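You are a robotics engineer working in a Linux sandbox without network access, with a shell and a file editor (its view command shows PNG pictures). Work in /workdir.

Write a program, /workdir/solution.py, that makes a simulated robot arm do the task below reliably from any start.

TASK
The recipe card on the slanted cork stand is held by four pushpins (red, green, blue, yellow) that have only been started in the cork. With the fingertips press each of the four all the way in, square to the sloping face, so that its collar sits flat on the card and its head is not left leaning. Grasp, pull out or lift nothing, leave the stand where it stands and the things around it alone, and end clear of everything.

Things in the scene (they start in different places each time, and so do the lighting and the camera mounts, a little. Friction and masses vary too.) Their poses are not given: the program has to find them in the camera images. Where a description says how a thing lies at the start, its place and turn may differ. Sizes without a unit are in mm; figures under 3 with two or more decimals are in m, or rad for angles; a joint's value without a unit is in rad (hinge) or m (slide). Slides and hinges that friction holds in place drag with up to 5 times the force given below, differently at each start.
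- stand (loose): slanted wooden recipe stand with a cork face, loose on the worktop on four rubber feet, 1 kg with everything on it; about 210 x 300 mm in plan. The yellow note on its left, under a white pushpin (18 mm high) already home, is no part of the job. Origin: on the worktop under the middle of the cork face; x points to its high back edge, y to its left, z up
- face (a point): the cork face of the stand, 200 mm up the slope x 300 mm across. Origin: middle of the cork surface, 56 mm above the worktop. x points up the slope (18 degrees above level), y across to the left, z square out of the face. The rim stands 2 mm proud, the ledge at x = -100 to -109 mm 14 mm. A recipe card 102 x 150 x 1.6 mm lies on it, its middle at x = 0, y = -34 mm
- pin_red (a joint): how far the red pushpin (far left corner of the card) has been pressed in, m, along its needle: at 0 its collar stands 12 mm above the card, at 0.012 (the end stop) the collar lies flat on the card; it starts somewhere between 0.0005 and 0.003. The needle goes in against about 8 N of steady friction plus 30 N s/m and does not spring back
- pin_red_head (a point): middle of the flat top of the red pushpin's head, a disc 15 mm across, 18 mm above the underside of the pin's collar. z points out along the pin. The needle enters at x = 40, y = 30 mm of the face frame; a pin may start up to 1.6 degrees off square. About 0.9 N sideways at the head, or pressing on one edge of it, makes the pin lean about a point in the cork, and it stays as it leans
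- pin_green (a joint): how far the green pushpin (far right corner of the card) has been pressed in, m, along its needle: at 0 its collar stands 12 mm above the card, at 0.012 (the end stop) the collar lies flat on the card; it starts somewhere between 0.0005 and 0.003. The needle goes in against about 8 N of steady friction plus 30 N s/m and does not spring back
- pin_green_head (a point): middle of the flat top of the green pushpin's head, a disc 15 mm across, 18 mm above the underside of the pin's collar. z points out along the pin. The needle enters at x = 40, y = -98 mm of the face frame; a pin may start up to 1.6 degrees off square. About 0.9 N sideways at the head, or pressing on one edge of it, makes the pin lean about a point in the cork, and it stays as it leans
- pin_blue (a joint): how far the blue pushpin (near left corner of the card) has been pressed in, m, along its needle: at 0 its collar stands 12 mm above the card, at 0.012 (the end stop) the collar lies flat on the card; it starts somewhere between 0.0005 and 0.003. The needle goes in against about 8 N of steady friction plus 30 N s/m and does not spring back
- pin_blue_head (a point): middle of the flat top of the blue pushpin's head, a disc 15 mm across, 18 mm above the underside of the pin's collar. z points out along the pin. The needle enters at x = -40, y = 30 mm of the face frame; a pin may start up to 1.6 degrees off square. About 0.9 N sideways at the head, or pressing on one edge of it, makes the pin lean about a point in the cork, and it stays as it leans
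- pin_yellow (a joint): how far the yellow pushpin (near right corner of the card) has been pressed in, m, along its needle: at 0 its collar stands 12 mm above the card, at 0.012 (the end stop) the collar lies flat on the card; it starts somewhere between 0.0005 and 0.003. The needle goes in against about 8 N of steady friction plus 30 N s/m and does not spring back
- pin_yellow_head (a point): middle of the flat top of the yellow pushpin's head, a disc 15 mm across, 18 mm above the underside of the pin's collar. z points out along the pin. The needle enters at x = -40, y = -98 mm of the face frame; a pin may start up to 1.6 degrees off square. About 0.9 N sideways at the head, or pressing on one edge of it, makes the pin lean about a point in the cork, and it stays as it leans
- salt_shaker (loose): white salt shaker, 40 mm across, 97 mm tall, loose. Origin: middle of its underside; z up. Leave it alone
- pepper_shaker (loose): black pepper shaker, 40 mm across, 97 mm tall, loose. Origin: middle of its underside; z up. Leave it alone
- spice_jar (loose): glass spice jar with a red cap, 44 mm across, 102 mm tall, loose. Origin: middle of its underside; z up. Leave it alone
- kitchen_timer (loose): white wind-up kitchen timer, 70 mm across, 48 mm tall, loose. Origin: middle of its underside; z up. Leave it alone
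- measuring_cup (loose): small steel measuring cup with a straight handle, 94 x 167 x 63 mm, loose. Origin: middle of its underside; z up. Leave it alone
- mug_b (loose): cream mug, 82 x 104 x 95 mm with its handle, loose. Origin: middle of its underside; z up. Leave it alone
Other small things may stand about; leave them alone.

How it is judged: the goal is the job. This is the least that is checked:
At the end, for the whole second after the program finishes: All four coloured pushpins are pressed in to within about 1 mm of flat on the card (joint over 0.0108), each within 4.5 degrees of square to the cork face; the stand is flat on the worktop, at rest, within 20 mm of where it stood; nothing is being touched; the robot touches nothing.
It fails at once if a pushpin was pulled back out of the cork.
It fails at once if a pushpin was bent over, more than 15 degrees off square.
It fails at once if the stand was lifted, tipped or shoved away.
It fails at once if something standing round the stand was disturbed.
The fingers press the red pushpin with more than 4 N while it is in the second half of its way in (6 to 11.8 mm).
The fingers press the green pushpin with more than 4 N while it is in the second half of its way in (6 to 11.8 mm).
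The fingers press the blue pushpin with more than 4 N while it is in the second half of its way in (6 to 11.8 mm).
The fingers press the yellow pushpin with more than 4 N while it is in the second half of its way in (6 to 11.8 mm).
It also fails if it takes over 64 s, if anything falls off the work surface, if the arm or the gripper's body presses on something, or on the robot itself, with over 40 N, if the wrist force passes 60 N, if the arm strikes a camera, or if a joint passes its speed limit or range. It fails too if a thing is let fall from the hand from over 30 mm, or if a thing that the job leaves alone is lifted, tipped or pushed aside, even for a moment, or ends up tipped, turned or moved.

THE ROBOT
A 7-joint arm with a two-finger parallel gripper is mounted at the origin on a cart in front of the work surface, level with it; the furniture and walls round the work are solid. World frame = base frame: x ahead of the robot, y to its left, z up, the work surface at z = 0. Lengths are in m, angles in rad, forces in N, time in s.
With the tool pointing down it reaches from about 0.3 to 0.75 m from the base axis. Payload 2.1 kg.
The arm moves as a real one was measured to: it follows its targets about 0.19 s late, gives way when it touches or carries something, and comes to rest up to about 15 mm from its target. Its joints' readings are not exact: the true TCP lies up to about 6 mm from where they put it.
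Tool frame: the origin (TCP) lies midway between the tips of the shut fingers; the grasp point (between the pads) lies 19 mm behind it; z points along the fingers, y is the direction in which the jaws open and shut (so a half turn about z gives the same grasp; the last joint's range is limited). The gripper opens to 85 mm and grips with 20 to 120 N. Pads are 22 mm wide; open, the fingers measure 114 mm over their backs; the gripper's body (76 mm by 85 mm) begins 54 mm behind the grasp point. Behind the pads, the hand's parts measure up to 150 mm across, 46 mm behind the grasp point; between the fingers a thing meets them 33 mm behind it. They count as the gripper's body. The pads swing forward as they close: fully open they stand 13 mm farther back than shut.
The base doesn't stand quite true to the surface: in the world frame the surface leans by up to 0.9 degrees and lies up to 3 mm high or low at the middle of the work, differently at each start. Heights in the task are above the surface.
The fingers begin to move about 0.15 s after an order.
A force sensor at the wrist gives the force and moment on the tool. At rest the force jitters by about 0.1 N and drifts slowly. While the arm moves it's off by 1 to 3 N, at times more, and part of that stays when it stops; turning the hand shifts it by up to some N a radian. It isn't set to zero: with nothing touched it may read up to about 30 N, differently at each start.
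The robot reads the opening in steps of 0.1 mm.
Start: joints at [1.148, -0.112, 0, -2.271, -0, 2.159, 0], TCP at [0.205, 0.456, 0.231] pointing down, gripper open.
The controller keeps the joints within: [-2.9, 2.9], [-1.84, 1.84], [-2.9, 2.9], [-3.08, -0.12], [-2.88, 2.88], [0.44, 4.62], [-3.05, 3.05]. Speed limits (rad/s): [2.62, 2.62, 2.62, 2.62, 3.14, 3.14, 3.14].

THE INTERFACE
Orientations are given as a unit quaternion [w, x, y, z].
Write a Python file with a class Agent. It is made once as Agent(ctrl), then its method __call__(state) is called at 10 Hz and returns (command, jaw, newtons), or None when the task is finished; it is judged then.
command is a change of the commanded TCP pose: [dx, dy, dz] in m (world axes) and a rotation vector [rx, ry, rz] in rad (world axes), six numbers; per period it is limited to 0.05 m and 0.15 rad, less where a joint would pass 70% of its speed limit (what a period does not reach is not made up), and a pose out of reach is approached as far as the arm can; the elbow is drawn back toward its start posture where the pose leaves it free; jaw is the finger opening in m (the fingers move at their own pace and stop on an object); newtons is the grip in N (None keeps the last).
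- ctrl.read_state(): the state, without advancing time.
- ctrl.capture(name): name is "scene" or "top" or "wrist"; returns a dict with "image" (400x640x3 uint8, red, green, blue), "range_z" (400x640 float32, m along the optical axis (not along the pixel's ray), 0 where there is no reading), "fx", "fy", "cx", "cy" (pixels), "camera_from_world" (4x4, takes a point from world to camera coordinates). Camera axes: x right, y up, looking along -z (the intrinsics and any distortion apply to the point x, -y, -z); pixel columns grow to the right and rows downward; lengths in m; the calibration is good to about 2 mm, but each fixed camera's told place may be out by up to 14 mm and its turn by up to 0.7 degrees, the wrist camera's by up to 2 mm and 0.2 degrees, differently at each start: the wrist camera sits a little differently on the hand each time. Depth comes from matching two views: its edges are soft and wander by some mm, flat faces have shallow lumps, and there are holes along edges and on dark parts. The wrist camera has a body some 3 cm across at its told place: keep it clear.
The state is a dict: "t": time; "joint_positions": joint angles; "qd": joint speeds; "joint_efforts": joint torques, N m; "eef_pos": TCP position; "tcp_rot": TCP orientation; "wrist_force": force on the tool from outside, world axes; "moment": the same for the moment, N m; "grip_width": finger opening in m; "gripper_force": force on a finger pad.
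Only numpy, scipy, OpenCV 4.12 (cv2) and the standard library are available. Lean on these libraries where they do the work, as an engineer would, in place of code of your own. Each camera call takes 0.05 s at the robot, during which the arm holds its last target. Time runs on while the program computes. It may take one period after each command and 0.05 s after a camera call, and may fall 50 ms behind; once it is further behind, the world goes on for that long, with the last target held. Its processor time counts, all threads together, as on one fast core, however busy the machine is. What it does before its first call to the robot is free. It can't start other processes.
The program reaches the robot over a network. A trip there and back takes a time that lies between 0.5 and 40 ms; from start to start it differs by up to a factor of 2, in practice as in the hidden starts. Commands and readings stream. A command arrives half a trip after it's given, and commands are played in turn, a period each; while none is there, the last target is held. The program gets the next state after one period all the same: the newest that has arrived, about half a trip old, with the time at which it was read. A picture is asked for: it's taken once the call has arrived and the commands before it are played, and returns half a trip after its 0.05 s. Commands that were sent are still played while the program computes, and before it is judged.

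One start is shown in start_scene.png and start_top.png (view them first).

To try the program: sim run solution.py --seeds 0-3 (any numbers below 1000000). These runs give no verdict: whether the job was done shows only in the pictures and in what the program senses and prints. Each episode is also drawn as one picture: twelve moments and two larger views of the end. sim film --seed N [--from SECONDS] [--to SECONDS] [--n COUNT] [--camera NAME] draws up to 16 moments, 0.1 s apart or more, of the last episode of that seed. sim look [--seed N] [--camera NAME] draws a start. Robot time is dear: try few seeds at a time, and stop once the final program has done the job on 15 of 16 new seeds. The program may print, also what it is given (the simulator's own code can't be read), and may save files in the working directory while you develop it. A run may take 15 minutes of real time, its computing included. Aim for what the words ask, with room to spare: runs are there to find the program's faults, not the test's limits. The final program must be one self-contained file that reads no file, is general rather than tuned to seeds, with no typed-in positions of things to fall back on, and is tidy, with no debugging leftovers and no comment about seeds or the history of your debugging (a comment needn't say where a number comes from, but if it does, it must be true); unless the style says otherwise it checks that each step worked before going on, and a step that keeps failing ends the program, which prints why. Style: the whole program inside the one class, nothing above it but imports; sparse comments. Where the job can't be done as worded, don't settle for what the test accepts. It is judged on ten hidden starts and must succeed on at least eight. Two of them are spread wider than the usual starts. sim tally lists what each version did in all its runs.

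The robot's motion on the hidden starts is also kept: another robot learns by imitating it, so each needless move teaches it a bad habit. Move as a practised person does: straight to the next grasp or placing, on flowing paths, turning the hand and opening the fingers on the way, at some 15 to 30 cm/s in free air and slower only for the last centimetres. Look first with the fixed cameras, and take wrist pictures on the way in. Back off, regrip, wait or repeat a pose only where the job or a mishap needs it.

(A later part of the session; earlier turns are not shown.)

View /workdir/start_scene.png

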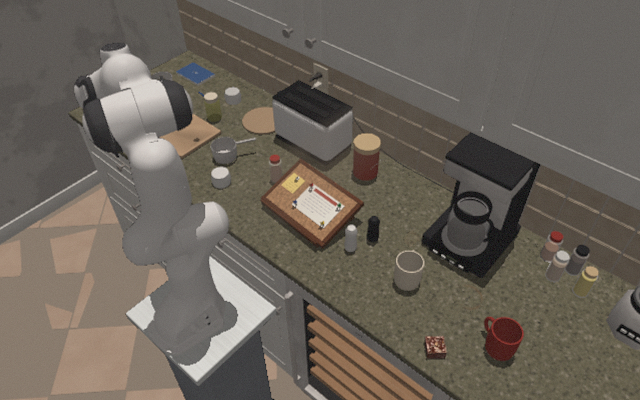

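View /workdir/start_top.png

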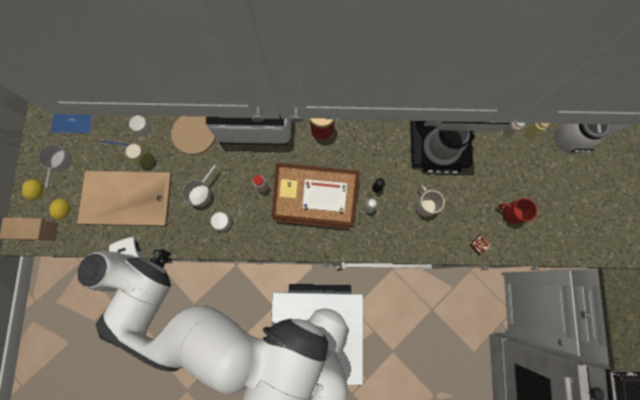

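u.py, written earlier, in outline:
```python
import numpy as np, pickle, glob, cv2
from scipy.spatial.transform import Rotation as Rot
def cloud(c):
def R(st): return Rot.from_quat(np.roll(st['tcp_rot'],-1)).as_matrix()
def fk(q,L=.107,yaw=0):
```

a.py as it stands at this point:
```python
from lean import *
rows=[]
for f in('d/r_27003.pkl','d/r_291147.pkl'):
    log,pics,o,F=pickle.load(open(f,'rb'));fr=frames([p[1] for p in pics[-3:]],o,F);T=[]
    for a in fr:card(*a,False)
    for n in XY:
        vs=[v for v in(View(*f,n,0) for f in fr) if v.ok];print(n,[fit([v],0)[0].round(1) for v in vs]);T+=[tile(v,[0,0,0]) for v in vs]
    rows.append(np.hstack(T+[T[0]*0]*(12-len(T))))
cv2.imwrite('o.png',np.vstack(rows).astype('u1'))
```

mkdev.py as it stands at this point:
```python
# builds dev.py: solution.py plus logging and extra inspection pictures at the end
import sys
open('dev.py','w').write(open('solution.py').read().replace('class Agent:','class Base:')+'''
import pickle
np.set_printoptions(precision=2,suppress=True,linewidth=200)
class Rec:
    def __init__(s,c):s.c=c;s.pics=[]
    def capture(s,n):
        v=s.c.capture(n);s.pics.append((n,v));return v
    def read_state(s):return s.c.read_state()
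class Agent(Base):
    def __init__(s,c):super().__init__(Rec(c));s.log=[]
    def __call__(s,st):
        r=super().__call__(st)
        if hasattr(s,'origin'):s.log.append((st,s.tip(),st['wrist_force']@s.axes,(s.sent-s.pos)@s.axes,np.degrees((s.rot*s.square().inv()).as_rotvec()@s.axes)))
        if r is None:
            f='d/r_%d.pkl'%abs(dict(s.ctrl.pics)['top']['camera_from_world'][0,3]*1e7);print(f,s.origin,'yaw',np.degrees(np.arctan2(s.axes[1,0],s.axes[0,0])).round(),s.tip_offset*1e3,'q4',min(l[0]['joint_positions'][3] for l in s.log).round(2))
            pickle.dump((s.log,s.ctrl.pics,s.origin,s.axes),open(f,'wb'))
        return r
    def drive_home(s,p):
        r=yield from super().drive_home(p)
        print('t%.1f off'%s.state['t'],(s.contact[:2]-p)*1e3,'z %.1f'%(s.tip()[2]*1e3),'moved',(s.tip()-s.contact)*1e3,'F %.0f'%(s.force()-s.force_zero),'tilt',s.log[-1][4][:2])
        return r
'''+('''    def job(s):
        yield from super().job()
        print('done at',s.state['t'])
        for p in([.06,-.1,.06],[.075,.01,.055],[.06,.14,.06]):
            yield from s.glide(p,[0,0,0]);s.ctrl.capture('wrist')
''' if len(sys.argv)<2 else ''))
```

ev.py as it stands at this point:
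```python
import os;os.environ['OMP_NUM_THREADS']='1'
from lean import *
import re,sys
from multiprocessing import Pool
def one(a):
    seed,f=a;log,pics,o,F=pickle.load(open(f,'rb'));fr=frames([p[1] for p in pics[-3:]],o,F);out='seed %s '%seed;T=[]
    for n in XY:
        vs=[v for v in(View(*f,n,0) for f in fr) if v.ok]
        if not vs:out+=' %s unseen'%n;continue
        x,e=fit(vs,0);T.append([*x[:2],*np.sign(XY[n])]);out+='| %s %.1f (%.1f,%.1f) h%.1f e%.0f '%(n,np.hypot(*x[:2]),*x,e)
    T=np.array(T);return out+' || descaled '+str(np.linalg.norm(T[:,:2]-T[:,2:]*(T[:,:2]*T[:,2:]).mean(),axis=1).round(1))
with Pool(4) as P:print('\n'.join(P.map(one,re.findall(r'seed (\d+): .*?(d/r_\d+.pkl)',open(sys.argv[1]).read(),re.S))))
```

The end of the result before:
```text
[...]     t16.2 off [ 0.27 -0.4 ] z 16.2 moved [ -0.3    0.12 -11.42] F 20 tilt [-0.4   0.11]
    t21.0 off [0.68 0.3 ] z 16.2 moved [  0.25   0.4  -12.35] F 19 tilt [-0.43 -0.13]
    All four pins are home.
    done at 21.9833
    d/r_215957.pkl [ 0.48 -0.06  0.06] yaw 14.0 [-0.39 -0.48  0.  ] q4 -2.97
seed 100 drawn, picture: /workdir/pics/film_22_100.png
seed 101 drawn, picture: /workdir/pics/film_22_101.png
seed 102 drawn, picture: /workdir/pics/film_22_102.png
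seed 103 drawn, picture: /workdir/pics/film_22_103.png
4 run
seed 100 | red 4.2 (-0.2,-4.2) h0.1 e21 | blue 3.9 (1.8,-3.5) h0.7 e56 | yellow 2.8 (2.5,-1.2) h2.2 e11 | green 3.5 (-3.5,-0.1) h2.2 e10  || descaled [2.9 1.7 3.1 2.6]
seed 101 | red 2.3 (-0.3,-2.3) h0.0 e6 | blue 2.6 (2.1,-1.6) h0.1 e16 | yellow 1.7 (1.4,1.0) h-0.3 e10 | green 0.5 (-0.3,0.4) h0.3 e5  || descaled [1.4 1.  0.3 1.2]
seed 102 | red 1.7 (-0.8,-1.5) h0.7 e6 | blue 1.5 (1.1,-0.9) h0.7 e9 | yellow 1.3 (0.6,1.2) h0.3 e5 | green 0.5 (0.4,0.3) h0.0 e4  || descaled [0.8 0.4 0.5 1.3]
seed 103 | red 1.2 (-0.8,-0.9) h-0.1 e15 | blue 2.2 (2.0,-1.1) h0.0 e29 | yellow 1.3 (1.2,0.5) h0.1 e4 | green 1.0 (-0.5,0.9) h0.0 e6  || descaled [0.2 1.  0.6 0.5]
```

```bash
cd /workdir; sed -i "s#('d/r_27003.pkl','d/r_291147.pkl')#('d/r_202921.pkl',)#" a.py; cat >> a.py <<'E'
cv2.imwrite('o.png',np.vstack([rows[0].astype('u1'),np.hstack([p[1]['image'][:300,20:620,::-1] for p in pics[-3:]])]))
E
python3 a.py
```

View /workdir/o.png

```text
thr 0.62 tiltdiff [0.0462 0.0379] [(138, np.float64(0.18)), (136, np.float64(0.21)), (89, np.float64(0.2)), (67, np.float64(0.2))]
thr 0.585 tiltdiff [0.035  0.1003] [(135, np.float64(0.36)), (133, np.float64(0.22)), (65, np.float64(2.04)), (97, np.float64(0.36))]
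thr 0.615 tiltdiff [0.0284 0.0879] [(118, np.float64(0.4)), (135, np.float64(0.2)), (97, np.float64(-0.01))]
red [array([-0.3, -0.8, -0.1]), array([ 4.2, -3.2, -2.7]), array([ 0.8, -2.4,  0.7])]
blue [array([ 2. ,  5.8, -1.4]), array([-0.6, -4.1, -1.3]), array([ 2.1, -1.9,  1.2])]
yellow [array([ 1.8, -0.8,  0.9]), array([ 1.7, -3.5,  1.6])]
green [array([-5.7, -0.3,  4.2]), array([-1.7, -1.9,  1.6])]
```

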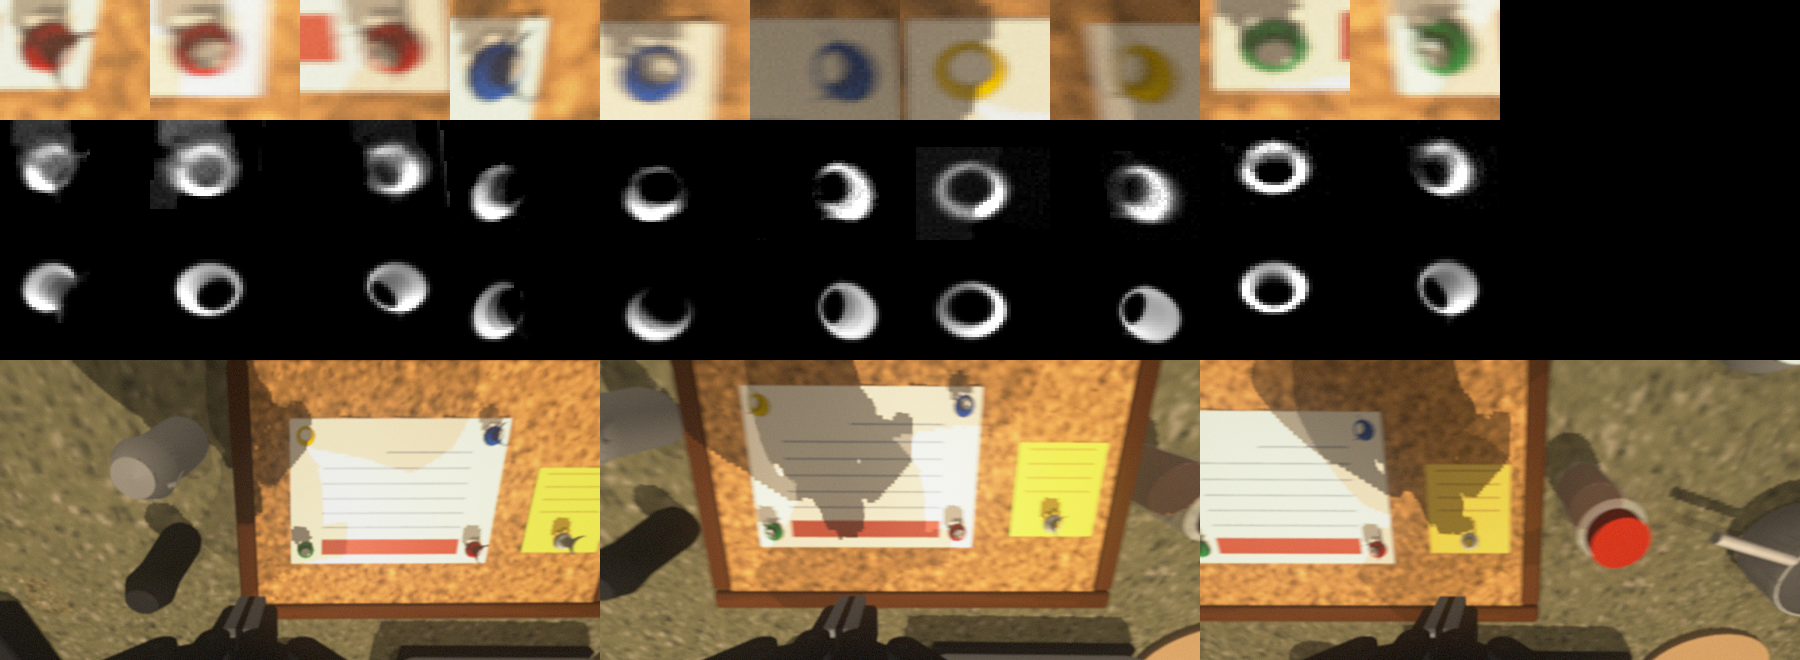

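```bash
cd /workdir; sed -i 's/yield from s.glide(p,\[0,0,0\]);/yield from s.glide(p,[0,0,0]);yield from [(np.zeros(6),0.,60)]*5;/' mkdev.py; python3 mkdev.py; sim run dev.py --seeds 104-115 > o2.txt; grep -v 'printed\|drawn' o2.txt | sed 's/(forces.*limit)//'; python3 ev.py o2.txt
```

```text
seed 104: ran (27.61 s, 0.06 s of it while the program computed)
  peaks : {'wrist_N': 24.76, 'joint_speed': 0.34}
    t7.0 off [ 0.6  -0.18] z 16.1 moved [ -0.2    0.04 -10.7 ] F 20 tilt [ 0.05 -0.27]
    t11.5 off [0.26 0.57] z 16.2 moved [-0.85 -0.25 -9.95] F 18 tilt [0.38 0.22]
    t16.1 off [ 1.17 -0.05] z 16.2 moved [ -0.03   0.61 -10.52] F 24 tilt [-0.89 -0.65]
    t20.9 off [0.33 0.46] z 16.2 moved [ -0.22   0.23 -10.59] F 21 tilt [-0.29 -0.36]
    All four pins are home.
    done at 21.875
    d/r_599546.pkl [0.48 0.   0.06] yaw -6.0 [-0.05  1.11  0.  ] q4 -2.91
seed 105: ran (27.93 s, 0.08 s of it while the program computed)
  peaks : {'wrist_N': 21.17, 'joint_speed': 0.24}
    t6.9 off [ 0.18 -0.2 ] z 15.6 moved [ -0.19   0.29 -11.95] F 19 tilt [ 0.13 -0.19]
    t11.7 off [-0.13  1.2 ] z 15.7 moved [ -0.51  -0.27 -11.43] F 20 tilt [ 0.27 -0.04]
    t16.3 off [ 0.21 -0.14] z 15.7 moved [  0.05  -0.2  -11.16] F 21 tilt [ 0.35 -0.22]
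    t21.2 off [0.26 0.11] z 15.6 moved [ -0.41   0.12 -10.94] F 20 tilt [-0.03 -0.31]
    All four pins are home.
    done at 22.2
    d/r_202068.pkl [0.51 0.09 0.06] yaw -5.0 [-1.59 -1.23  0.  ] q4 -2.79
seed 106: ran (28.52 s, 0.06 s of it while the program computed)
  peaks : {'wrist_N': 22.57, 'joint_speed': 0.32}
    t7.5 off [ 0.18 -0.03] z 15.8 moved [  0.     0.16 -10.61] F 22 tilt [-0.41 -0.36]
    t12.1 off [0.6  3.54] z 15.9 moved [ -0.01   0.41 -11.35] F 19 tilt [-0.47 -0.31]
    t16.9 off [0.43 0.05] z 15.9 moved [ 0.13  0.46 -9.97] F 20 tilt [-0.43 -0.06]
    t21.8 off [-0.11 -1.12] z 15.9 moved [ -0.45   0.52 -12.26] F 20 tilt [-0.13 -0.16]
    All four pins are home.
    done at 22.8167
    d/r_564179.pkl [ 0.5  -0.13  0.06] yaw -5.0 [-1.23  0.17  0.  ] q4 -2.86
seed 107: ran (27.4 s)
  peaks : {'wrist_N': 23.73, 'joint_speed': 0.33}
    t6.9 off [ 0.18 -0.31] z 17.5 moved [ -0.53   0.26 -12.11] F 17 tilt [-0.26 -0.34]
    t11.4 off [ 0.66 -0.84] z 17.4 moved [ -0.38   0.52 -11.71] F 21 tilt [ 0.71 -0.02]
    t16.0 off [ 0.07 -0.58] z 17.4 moved [ -0.1    0.4  -12.84] F 23 tilt [-1.4   0.44]
    t20.7 off [-0.12 -1.93] z 17.4 moved [ -0.15   0.4  -12.17] F 20 tilt [-0.18 -0.28]
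    All four pins are home.
    done at 21.675
    d/r_677446.pkl [ 0.48 -0.09  0.06] yaw -7.0 [-0.93  0.15  0.  ] q4 -2.87
seed 108: ran (27.24 s, 0.06 s of it while the program computed)
  peaks : {'wrist_N': 21.64, 'joint_speed': 0.42}
    t7.0 off [ 0.38 -0.06] z 16.8 moved [ -0.03   0.01 -11.3 ] F 20 tilt [ 0.05 -0.19]
    t11.5 off [-0.08  0.96] z 17.0 moved [ -0.85   0.04 -10.39] F 17 tilt [0.32 0.21]
    t15.8 off [ 1.27 -0.69] z 17.1 moved [ -0.01   0.01 -11.13] F 19 tilt [ 0.19 -0.32]
    t20.5 off [0.52 0.08] z 16.9 moved [ -0.25   0.06 -11.78] F 21 tilt [-0.37 -0.41]
    All four pins are home.
    done at 21.4833
    d/r_722589.pkl [ 0.48 -0.02  0.06] yaw -13.0 [0.14 0.72 0.  ] q4 -2.93
seed 109: ran (27.37 s)
  peaks : {'wrist_N': 24.81, 'joint_speed': 0.4}
    t6.8 off [ 0.48 -0.12] z 15.8 moved [ -0.28   0.11 -10.75] F 20 tilt [ 0.07 -0.19]
    t11.3 off [ 0.49 -0.21] z 16.0 moved [ -1.18  -0.81 -11.51] F 18 tilt [0.42 0.38]
    t15.9 off [ 1.16 -1.2 ] z 15.9 moved [  0.25   0.87 -12.09] F 24 tilt [-1.08 -0.64]
    t20.7 off [0.36 0.39] z 15.9 moved [ -0.24   0.09 -10.66] F 21 tilt [-0.33 -0.35]
    All four pins are home.
    done at 21.6667
    d/r_458898.pkl [0.47 0.04 0.06] yaw 2.0 [-1.83 -1.51  0.  ] q4 -2.92
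seed 110: ran (27.69 s)
  peaks : {'wrist_N': 22.42, 'joint_speed': 0.46}
    t6.7 off [0.37 0.11] z 16.2 moved [ -0.64  -0.06 -10.72] F 21 tilt [-0.37 -0.29]
    t11.3 off [0.64 0.11] z 16.2 moved [ -0.6    0.07 -11.44] F 22 tilt [ 0.16 -0.23]
    t16.2 off [ 0.39 -1.33] z 16.3 moved [  0.43   0.44 -11.95] F 19 tilt [-0.69  0.31]
    t20.9 off [ 0.26 -0.01] z 16.4 moved [  0.03   0.22 -10.2 ] F 19 tilt [-0.31 -0.26]
    All four pins are home.
    done at 21.9417
    d/r_518660.pkl [0.49 0.02 0.06] yaw 9.0 [0.24 0.66 0.  ] q4 -2.93
seed 111: ran (28.56 s, 0.1 s of it while the program computed)
  peaks : {'wrist_N': 22.65, 'joint_speed': 0.32}
    t7.6 off [0.62 0.02] z 15.4 moved [ -0.1    0.43 -11.93] F 22 tilt [-0.52 -0.25]
    t12.1 off [0.62 0.45] z 15.4 moved [  0.15  -0.   -10.21] F 20 tilt [-1.15  0.15]
    t17.0 off [ 0.08 -0.57] z 15.5 moved [ -0.29   0.28 -12.18] F 20 tilt [-0.41  0.05]
    t21.9 off [ 0.46 -0.15] z 15.6 moved [  0.28   0.08 -11.32] F 19 tilt [-0.43 -0.25]
    All four pins are home.
    done at 22.85
    d/r_137225.pkl [ 0.47 -0.13  0.06] yaw 1.0 [-0.54  0.1   0.  ] q4 -2.98
seed 112: ran (27.32 s, 0.06 s of it while the program computed)
  peaks : {'wrist_N': 21.11, 'joint_speed': 0.43}
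    t6.8 off [ 0.67 -0.13] z 15.4 moved [ -0.03  -0.09 -11.16] F 20 tilt [ 0.   -0.15]
    t11.5 off [0.14 0.06] z 15.5 moved [ -0.41  -0.46 -11.04] F 20 tilt [0.15 0.01]
    t15.8 off [0.11 0.04] z 15.7 moved [ -0.45  -0.48 -11.41] F 17 tilt [0.07 0.4 ]
    t20.6 off [0.44 0.07] z 15.5 moved [ -0.25   0.19 -11.22] F 20 tilt [ 0.08 -0.16]
    All four pins are home.
    done at 21.6167
    d/r_212201.pkl [0.47 0.05 0.06] yaw -16.0 [-1.46 -0.45  0.  ] q4 -2.93
seed 113: ran (27.77 s)
  peaks : {'wrist_N': 22.59, 'joint_speed': 0.32}
    t7.2 off [ 0.65 -0.14] z 16.5 moved [ -0.54   0.45 -11.09] F 22 tilt [-0.51 -0.13]
    t11.6 off [ 0.28 -0.08] z 16.5 moved [ -0.44   0.36 -10.63] F 19 tilt [-0.82  0.57]
    t16.3 off [ 0.33 -0.16] z 16.6 moved [  0.11   0.46 -12.21] F 21 tilt [-0.31 -0.07]
    t21.1 off [0.64 0.67] z 16.7 moved [ -0.42   0.19 -10.06] F 19 tilt [-0.34 -0.13]
    All four pins are home.
    done at 22.0583
    d/r_398454.pkl [ 0.47 -0.11  0.06] yaw 7.0 [-2.76  0.44  0.  ] q4 -2.96
seed 114: ran (27.34 s, 0.05 s of it while the program computed)
  peaks : {'wrist_N': 20.54, 'joint_speed': 0.4}
    t7.0 off [-0.15  1.81] z 16.9 moved [ -0.17  -0.08 -11.37] F 18 tilt [ 0.36 -0.04]
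    t11.4 off [-0.55  1.55] z 17.0 moved [ -0.18  -0.44 -10.35] F 16 tilt [ 0.29 -0.06]
    t16.0 off [ 0.5  -0.05] z 16.9 moved [ -0.53   0.04 -10.55] F 19 tilt [-0.   0.1]
    t20.6 off [ 0.47 -0.02] z 16.8 moved [ -0.85   0.15 -11.85] F 20 tilt [ 0.05 -0.06]
    All four pins are home.
    done at 21.625
    d/r_446041.pkl [0.5  0.02 0.06] yaw -19.0 [-0.61  0.49  0.  ] q4 -2.83
seed 115: ran (27.41 s)
  peaks : {'wrist_N': 22.84, 'joint_speed': 0.31}
    t6.9 off [-0.09 -0.75] z 18.4 moved [ -0.24   0.14 -12.87] F 22 tilt [-0.41 -0.32]
    t11.5 off [-0.13 -3.14] z 18.3 moved [  0.25   0.56 -11.99] F 21 tilt [-0.88 -0.29]
    t16.1 off [ 0.52 -0.45] z 18.5 moved [ -0.27   0.21 -10.85] F 21 tilt [-0.46  0.  ]
    t20.7 off [ 0.34 -0.47] z 18.6 moved [  0.35   0.31 -10.09] F 17 tilt [-0.46 -0.32]
    All four pins are home.
    done at 21.6583
    d/r_490301.pkl [ 0.51 -0.01  0.06] yaw 11.0 [-1.91  0.78  0.  ] q4 -2.87
12 run
seed 104 | red 0.3 (0.1,0.3) h0.1 e9 | blue 1.2 (1.2,-0.0) h0.2 e15 | yellow 2.2 (0.5,2.1) h0.2 e6 | green 0.8 (0.8,-0.3) h-0.1 e6  || descaled [0.7 1.  1.8 1.2]
seed 105 | red 2.3 (-1.7,-1.5) h-0.1 e11 | blue 1.8 (1.4,-1.2) h0.1 e49 | yellow 2.0 (1.3,1.5) h0.0 e9 | green 0.5 (-0.2,0.4) h-0.0 e5  || descaled [0.7 0.2 0.4 1.2]
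seed 106 | red 0.7 (0.6,0.5) h0.1 e25 | blue 1.3 (0.8,-1.0) h0.2 e25 | yellow 1.3 (1.2,-0.5) h0.2 e4 | green 1.2 (0.9,-0.7) h0.2 e6  || descaled [0.7 1.3 1.3 1.1]
seed 107 | red 0.7 (0.0,-0.7) h0.6 e9 | blue 1.0 (0.8,-0.6) h0.4 e38 | yellow 0.9 (0.9,0.1) h0.4 e11 | green 1.0 (0.9,-0.5) h0.4 e3  || descaled [0.6 0.7 0.7 1.3]
seed 108 | red 2.1 (-1.7,-1.3) h0.1 e11 | blue 2.5 (2.3,-0.9) h0.1 e34 | yellow 2.3 (1.4,1.8) h0.1 e8 | green 1.7 (-0.9,1.4) h-0.1 e8  || descaled [0.3 1.1 0.4 0.6]
seed 109 | red 1.9 (-0.8,-1.7) h0.3 e9 | blue 2.6 (2.5,-0.9) h0.3 e15 | yellow 3.4 (0.9,3.3) h0.3 e10 | green 1.1 (-0.5,1.0) h0.3 e5  || descaled [0.7 1.2 1.9 1. ]
seed 110 | red 0.4 (0.4,0.1) h1.1 e5 | blue 1.3 (1.2,0.4) h0.8 e13 | yellow 0.7 (-0.1,-0.7) h0.1 e5 | green 1.0 (0.7,-0.6) h0.6 e3  || descaled [0.2 1.4 0.5 0.6]
seed 111 | red 1.5 (-0.5,-1.4) h-0.0 e5 | blue 2.3 (2.0,-1.0) h0.2 e88 | yellow 1.7 (1.3,1.1) h-0.2 e10 | green 1.6 (-0.8,1.4) h0.1 e3  || descaled [0.8 0.9 0.2 0.4]
seed 112 | red 2.0 (-1.7,-1.0) h0.4 e7 | blue 1.9 (1.8,-0.2) h0.5 e28 | yellow 3.0 (1.9,2.3) h0.1 e9 | green 1.5 (-0.5,1.5) h0.4 e4  || descaled [0.5 1.3 1.1 0.9]
seed 113 | red 1.6 (0.3,-1.5) h0.5 e9 | blue 2.0 (1.9,-0.5) h0.3 e20 | yellow 1.1 (1.0,-0.4) h0.2 e14 | green 0.9 (0.9,0.3) h0.3 e5  || descaled [1.3 1.5 1.  1.3]
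seed 114 | red 2.0 (-1.2,-1.6) h0.2 e14 | blue 2.0 (1.9,-0.5) h0.0 e33 | yellow 2.8 (1.3,2.5) h-0.0 e7 | green 1.6 (-0.4,1.5) h0.2 e4  || descaled [0.3 1.  1.1 1. ]
seed 115 | red 0.7 (-0.6,-0.3) h0.4 e11 | blue 1.4 (1.3,-0.3) h0.3 e52 | yellow 0.7 (0.6,0.4) h0.3 e15 | green 0.8 (0.0,0.8) h0.4 e3  || descaled [0.2 0.8 0.1 0.6]
```

```bash
cd /workdir; sim run solution.py --seeds 116 | tee o3.txt; cp $(grep -o '/workdir/pics/.*png' o3.txt) o.png; python3 - <<'E'
from u import *
import re,solution
D=[]
for f in re.findall(r'd/r_\d+.pkl',open('o1.txt').read()+open('o2.txt').read()):
    log,pics,o,F=pickle.load(open(f,'rb'));a=solution.Agent(None);O=[]
    for k in(3,-1):a.origin,a.axes=o,F;a.find_card(pics[k][1]);O.append(a.origin)
    D.append((round(float(np.linalg.norm(O[0]-O[1]))*1e3,1),len(pics)))
print(D)
E
sim tally; sed -n 1,150p solution.py
```

View /workdir/o.png

```text
seed 116: ran (23.06 s)
  peaks (forces smoothed over 0.04 s; joint_speed as a share of its limit): {'wrist_N': 22.43, 'joint_speed': 0.38}
  printed:
    All four pins are home.
seed 116 drawn, picture: /workdir/pics/film_35_116.png
1 run
[(1.9, 10), (0.5, 10), (0.6, 10), (0.8, 10), (0.7, 10), (1.1, 10), (0.6, 10), (0.9, 10), (0.7, 10), (0.6, 10), (0.9, 10), (1.3, 10), (0.9, 10), (1.0, 10), (1.0, 10), (0.8, 10)]
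version 1, p0.py: 6 runs, on seeds 0-5; peak wrist force 0 N, highest fall 0 mm, largest shift of a thing to be left alone 0 mm
version 2, p1.py: 1 runs, on seeds 0; peak wrist force 2 N, highest fall 0 mm, largest shift of a thing to be left alone 0 mm
version 3, p2.py: 1 runs, on seeds 0; peak wrist force 34 N, highest fall 0 mm, largest shift of a thing to be left alone 0 mm
version 4, dev.py: 3 runs, on seeds 0-2; peak wrist force 24 N, highest fall 0 mm, largest shift of a thing to be left alone 0 mm
version 5, p3.py: 1 runs, on seeds 0; peak wrist force 1 N, highest fall 0 mm, largest shift of a thing to be left alone 0 mm
version 6, dev.py: 2 runs, on seeds 3-4; peak wrist force 26 N, highest fall 0 mm, largest shift of a thing to be left alone 0 mm
version 7, dev.py: 4 runs, on seeds 5-8; peak wrist force 24 N, highest fall 0 mm, largest shift of a thing to be left alone 0 mm
version 8, dev.py: 4 runs, on seeds 100-103; peak wrist force 26 N, highest fall 0 mm, largest shift of a thing to be left alone 0 mm
version 9, dev.py: 12 runs, on seeds 104-115; peak wrist force 25 N, highest fall 0 mm, largest shift of a thing to be left alone 0 mm
version 10, solution.py as it stands: 1 runs, on seeds 116; peak wrist force 22 N, highest fall 0 mm, largest shift of a thing to be left alone 0 mm
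import cv2
import numpy as np
from scipy import ndimage
from scipy.interpolate import CubicHermiteSpline
from scipy.optimize import least_squares
from scipy.spatial.transform import Rotation


class Agent:
    """Presses the four pushpins home with shut fingertips held square to the card.

    The card frame (origin, axes) lies in the middle of the card's top: x up the
    slope, y to the left, z out of the face. Steps are generators of commands.
    """

    PERIOD = 0.1
    GRIP = 60.0
    PAD_HALF_WIDTH = 0.011

    CARD_ON_FACE = np.array([0.0, -0.034, 0.0016])
    CARD_HALF = np.array([0.051, 0.075])
    PINS = {"red": (0.04, 0.064), "blue": (-0.04, 0.064),
            "yellow": (-0.04, -0.064), "green": (0.04, -0.064)}
    HEAD_HOME = 0.018
    HOVER = 0.049
    PRESS_SPEED = 0.016
    TRAVEL_SPEED = 0.21
    MAX_FORCE = 50.0
    MAX_DRIFT = 0.0025

    # Arm: modified DH rows (a, d, quarter turns), then the springs at its joints
    # and flange, its dry friction, its sag and the rate at which its elbow is
    # drawn back, all estimated from its motion and joint torques.
    LINKS = ((0, 0.333, 0), (0, 0, -1), (0, 0.316, 1), (0.0825, 0, 1),
             (-0.0825, 0.384, -1), (0, 0, 1), (0.088, 0.107, 1))
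    TOOL_LENGTH = 0.1734
    JOINT_SPRING = np.array([40.0, 30, 50, 25, 35, 25, 10])
    FLANGE_SPRING = np.repeat([400.0, 15.0], 3)
    JOINT_FRICTION = np.array([0.85, 0.85, 0.8, 0.78, 0.84, 0.76, 0.34])
    SAG_TORQUE = np.array([0, 1.3, 0, -0.8, 0, -0.5, 0])
    ELBOW_RATE = 0.65

    def __init__(self, ctrl):
        self.ctrl = ctrl
        self.velocity = np.zeros(3)
        self.trim = np.zeros(3)
        self.tip_offset = np.zeros(3)
        self.steps = self.job()

    def __call__(self, state):
        self.state = state
        self.pos = np.asarray(state["eef_pos"])
        self.rot = Rotation.from_quat(np.roll(state["tcp_rot"], -1))
        try:
            return next(self.steps, None)
        except RuntimeError as reason:
            print(f"Stopped: {reason}")
            return None

    # The job

    def job(self):
        self.aim = self.sent = self.pos
        self.aim_rot = self.sent_rot = self.rot
        self.look(self.find_stand, "top", "scene", "top")
        mount = self.camera_mount()
        yield from self.glide([0, 0.1, 0.125], [0.08, -0.1, -0.1])
        try:
            view = self.look(self.find_card, "wrist", search=True)
        except RuntimeError:
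            yield from self.glide([0.05, 0.03, 0.125], [0, 0, 0])
            view = self.look(self.find_card, "wrist", "wrist", search=True)
        if self.state["grip_width"] > 0.003:
            raise RuntimeError("the fingers did not shut")
        self.find_fingertips(view, mount)

        for name, place in self.PINS.items():
            for _ in range(2):
                yield from self.glide([*place, self.HOVER], [0, 0, -0.03])
                self.look(self.find_card, "wrist", "wrist", "wrist")
                seated, upright = yield from self.press_pin(np.array(place))
                if seated:
                    break
            if not (seated and upright):
                break
        yield from self.glide([*place, 0.1], [0, 0, 0])
        if not (seated and upright):
            raise RuntimeError(f"the {name} pin {'is left leaning' if seated else 'would not go home'}")
        print("All four pins are home.")

    def press_pin(self, place):
        seated = upright = False
        if (yield from self.touch(place)):
            seated = yield from self.drive_home(place)
            # The head follows the fingertips, so their drift tells its lean.
            upright = np.linalg.norm((self.tip() - self.contact)[:2]) < self.MAX_DRIFT
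        # Unload in one step: a slow release lets the arm creep sideways and drag the head.
        yield self.along_pin(place, self.tip()[2] + 0.012, 0.15)
        return seated, upright

    def touch(self, place):
        """Sink onto the head, centring on the way, and note where it was met."""
        self.level, readings, before = self.HOVER, [], self.tip()
        for step in range(60):
            tip = self.tip()
            readings.append(self.force())
            self.force_zero = np.median(readings[-9:])
            if self.force() - self.force_zero > 2.5 and tip[2] < self.HEAD_HOME + 0.015:
                self.contact = (before + tip) / 2
                return True
            if tip[2] < self.HEAD_HOME - 0.007 or self.force() - readings[0] > 12:
                break
            if step >= 2:
                self.steer(place, 0.25)
            astray = step < 25 and tip[2] < self.HOVER - 0.008 and np.linalg.norm(place - tip[:2]) > 0.0025
            self.level -= self.PRESS_SPEED * self.PERIOD * (0.4 if astray else 1)
            before = tip
            yield self.along_pin(place, self.level, -self.PRESS_SPEED)
        return False

    def drive_home(self, place):
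        """Press until the pin stops dead, well in, under more force than it took to slide."""
        heights, sliding, push = [self.contact[2]] * 2, [], 0.0
        for _ in range(85):
            height, force = self.tip()[2], self.force() - self.force_zero
            travel = self.contact[2] - height
            if travel > 0.002 and heights[-1] - height > 0.0005:
                sliding.append(force)
            deep = travel > 0.009 or height < self.HEAD_HOME + 0.002
            stopped = deep and heights[-2] - height < 0.0004
            if stopped and force > np.median(sliding or [15.0]) + 3:
                return True
            if force > self.MAX_FORCE:
                return deep
            if height < self.HEAD_HOME - 0.008:
                break
            heights.append(height)
            self.steer(self.contact[:2], 0.15)
            self.level -= self.PRESS_SPEED * self.PERIOD * (0.6 if force > 35 else 1)
            push += 0.6 * (force + 1.5 - push)
            yield self.along_pin(place, self.level + push * self.softness, -self.PRESS_SPEED, push)
        return False

    # Motion

    def tip(self):
        return (self.pos + self.rot.apply(self.tip_offset) - self.origin) @ self.axes

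    def force(self):
        return self.state["wrist_force"] @ self.axes[:, 2]
```

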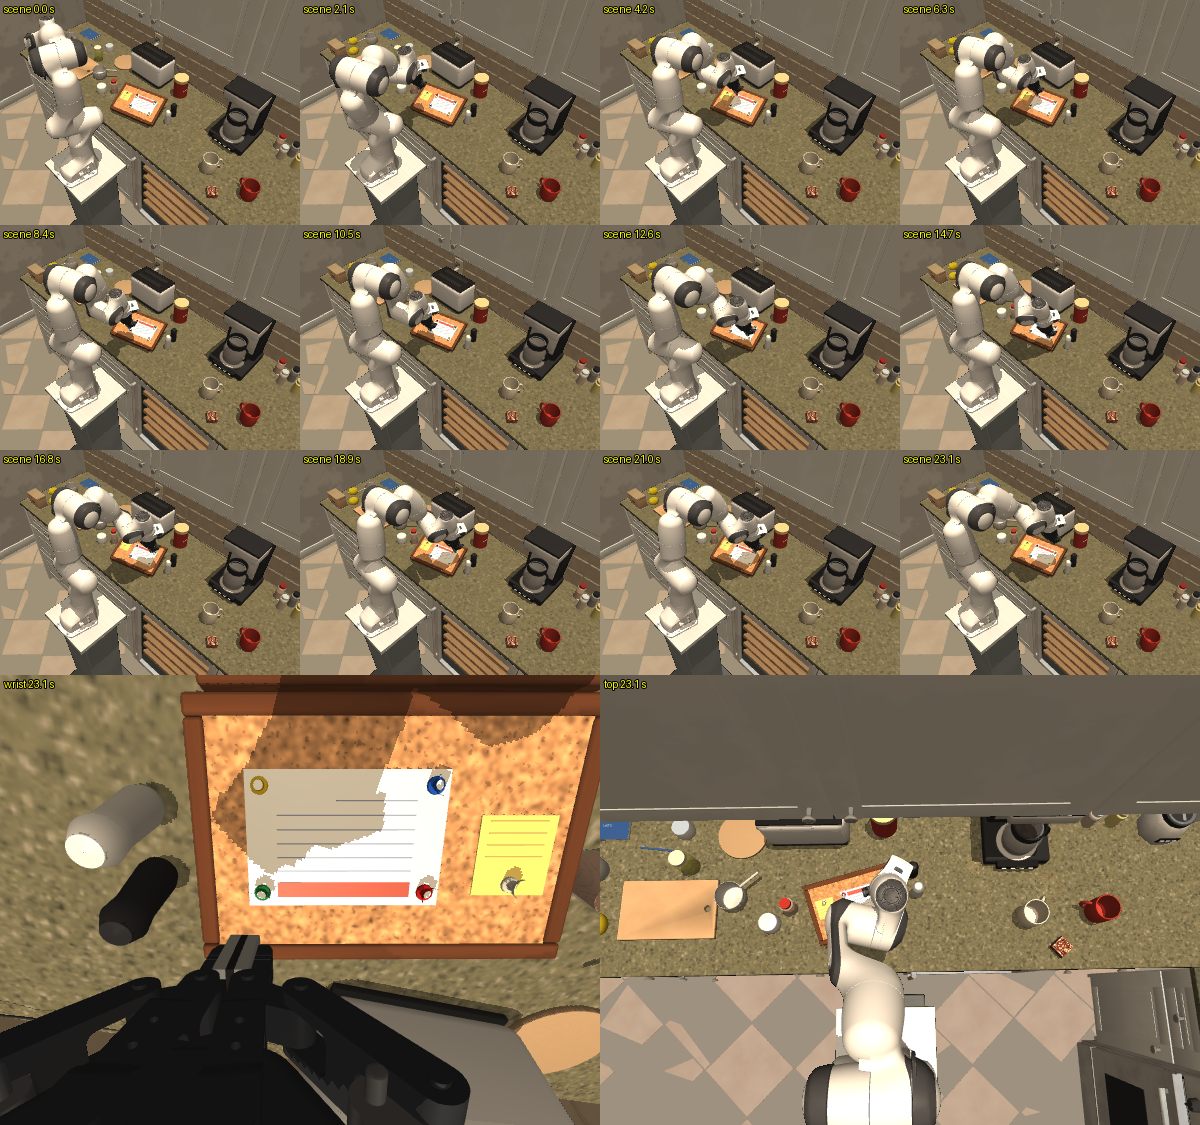

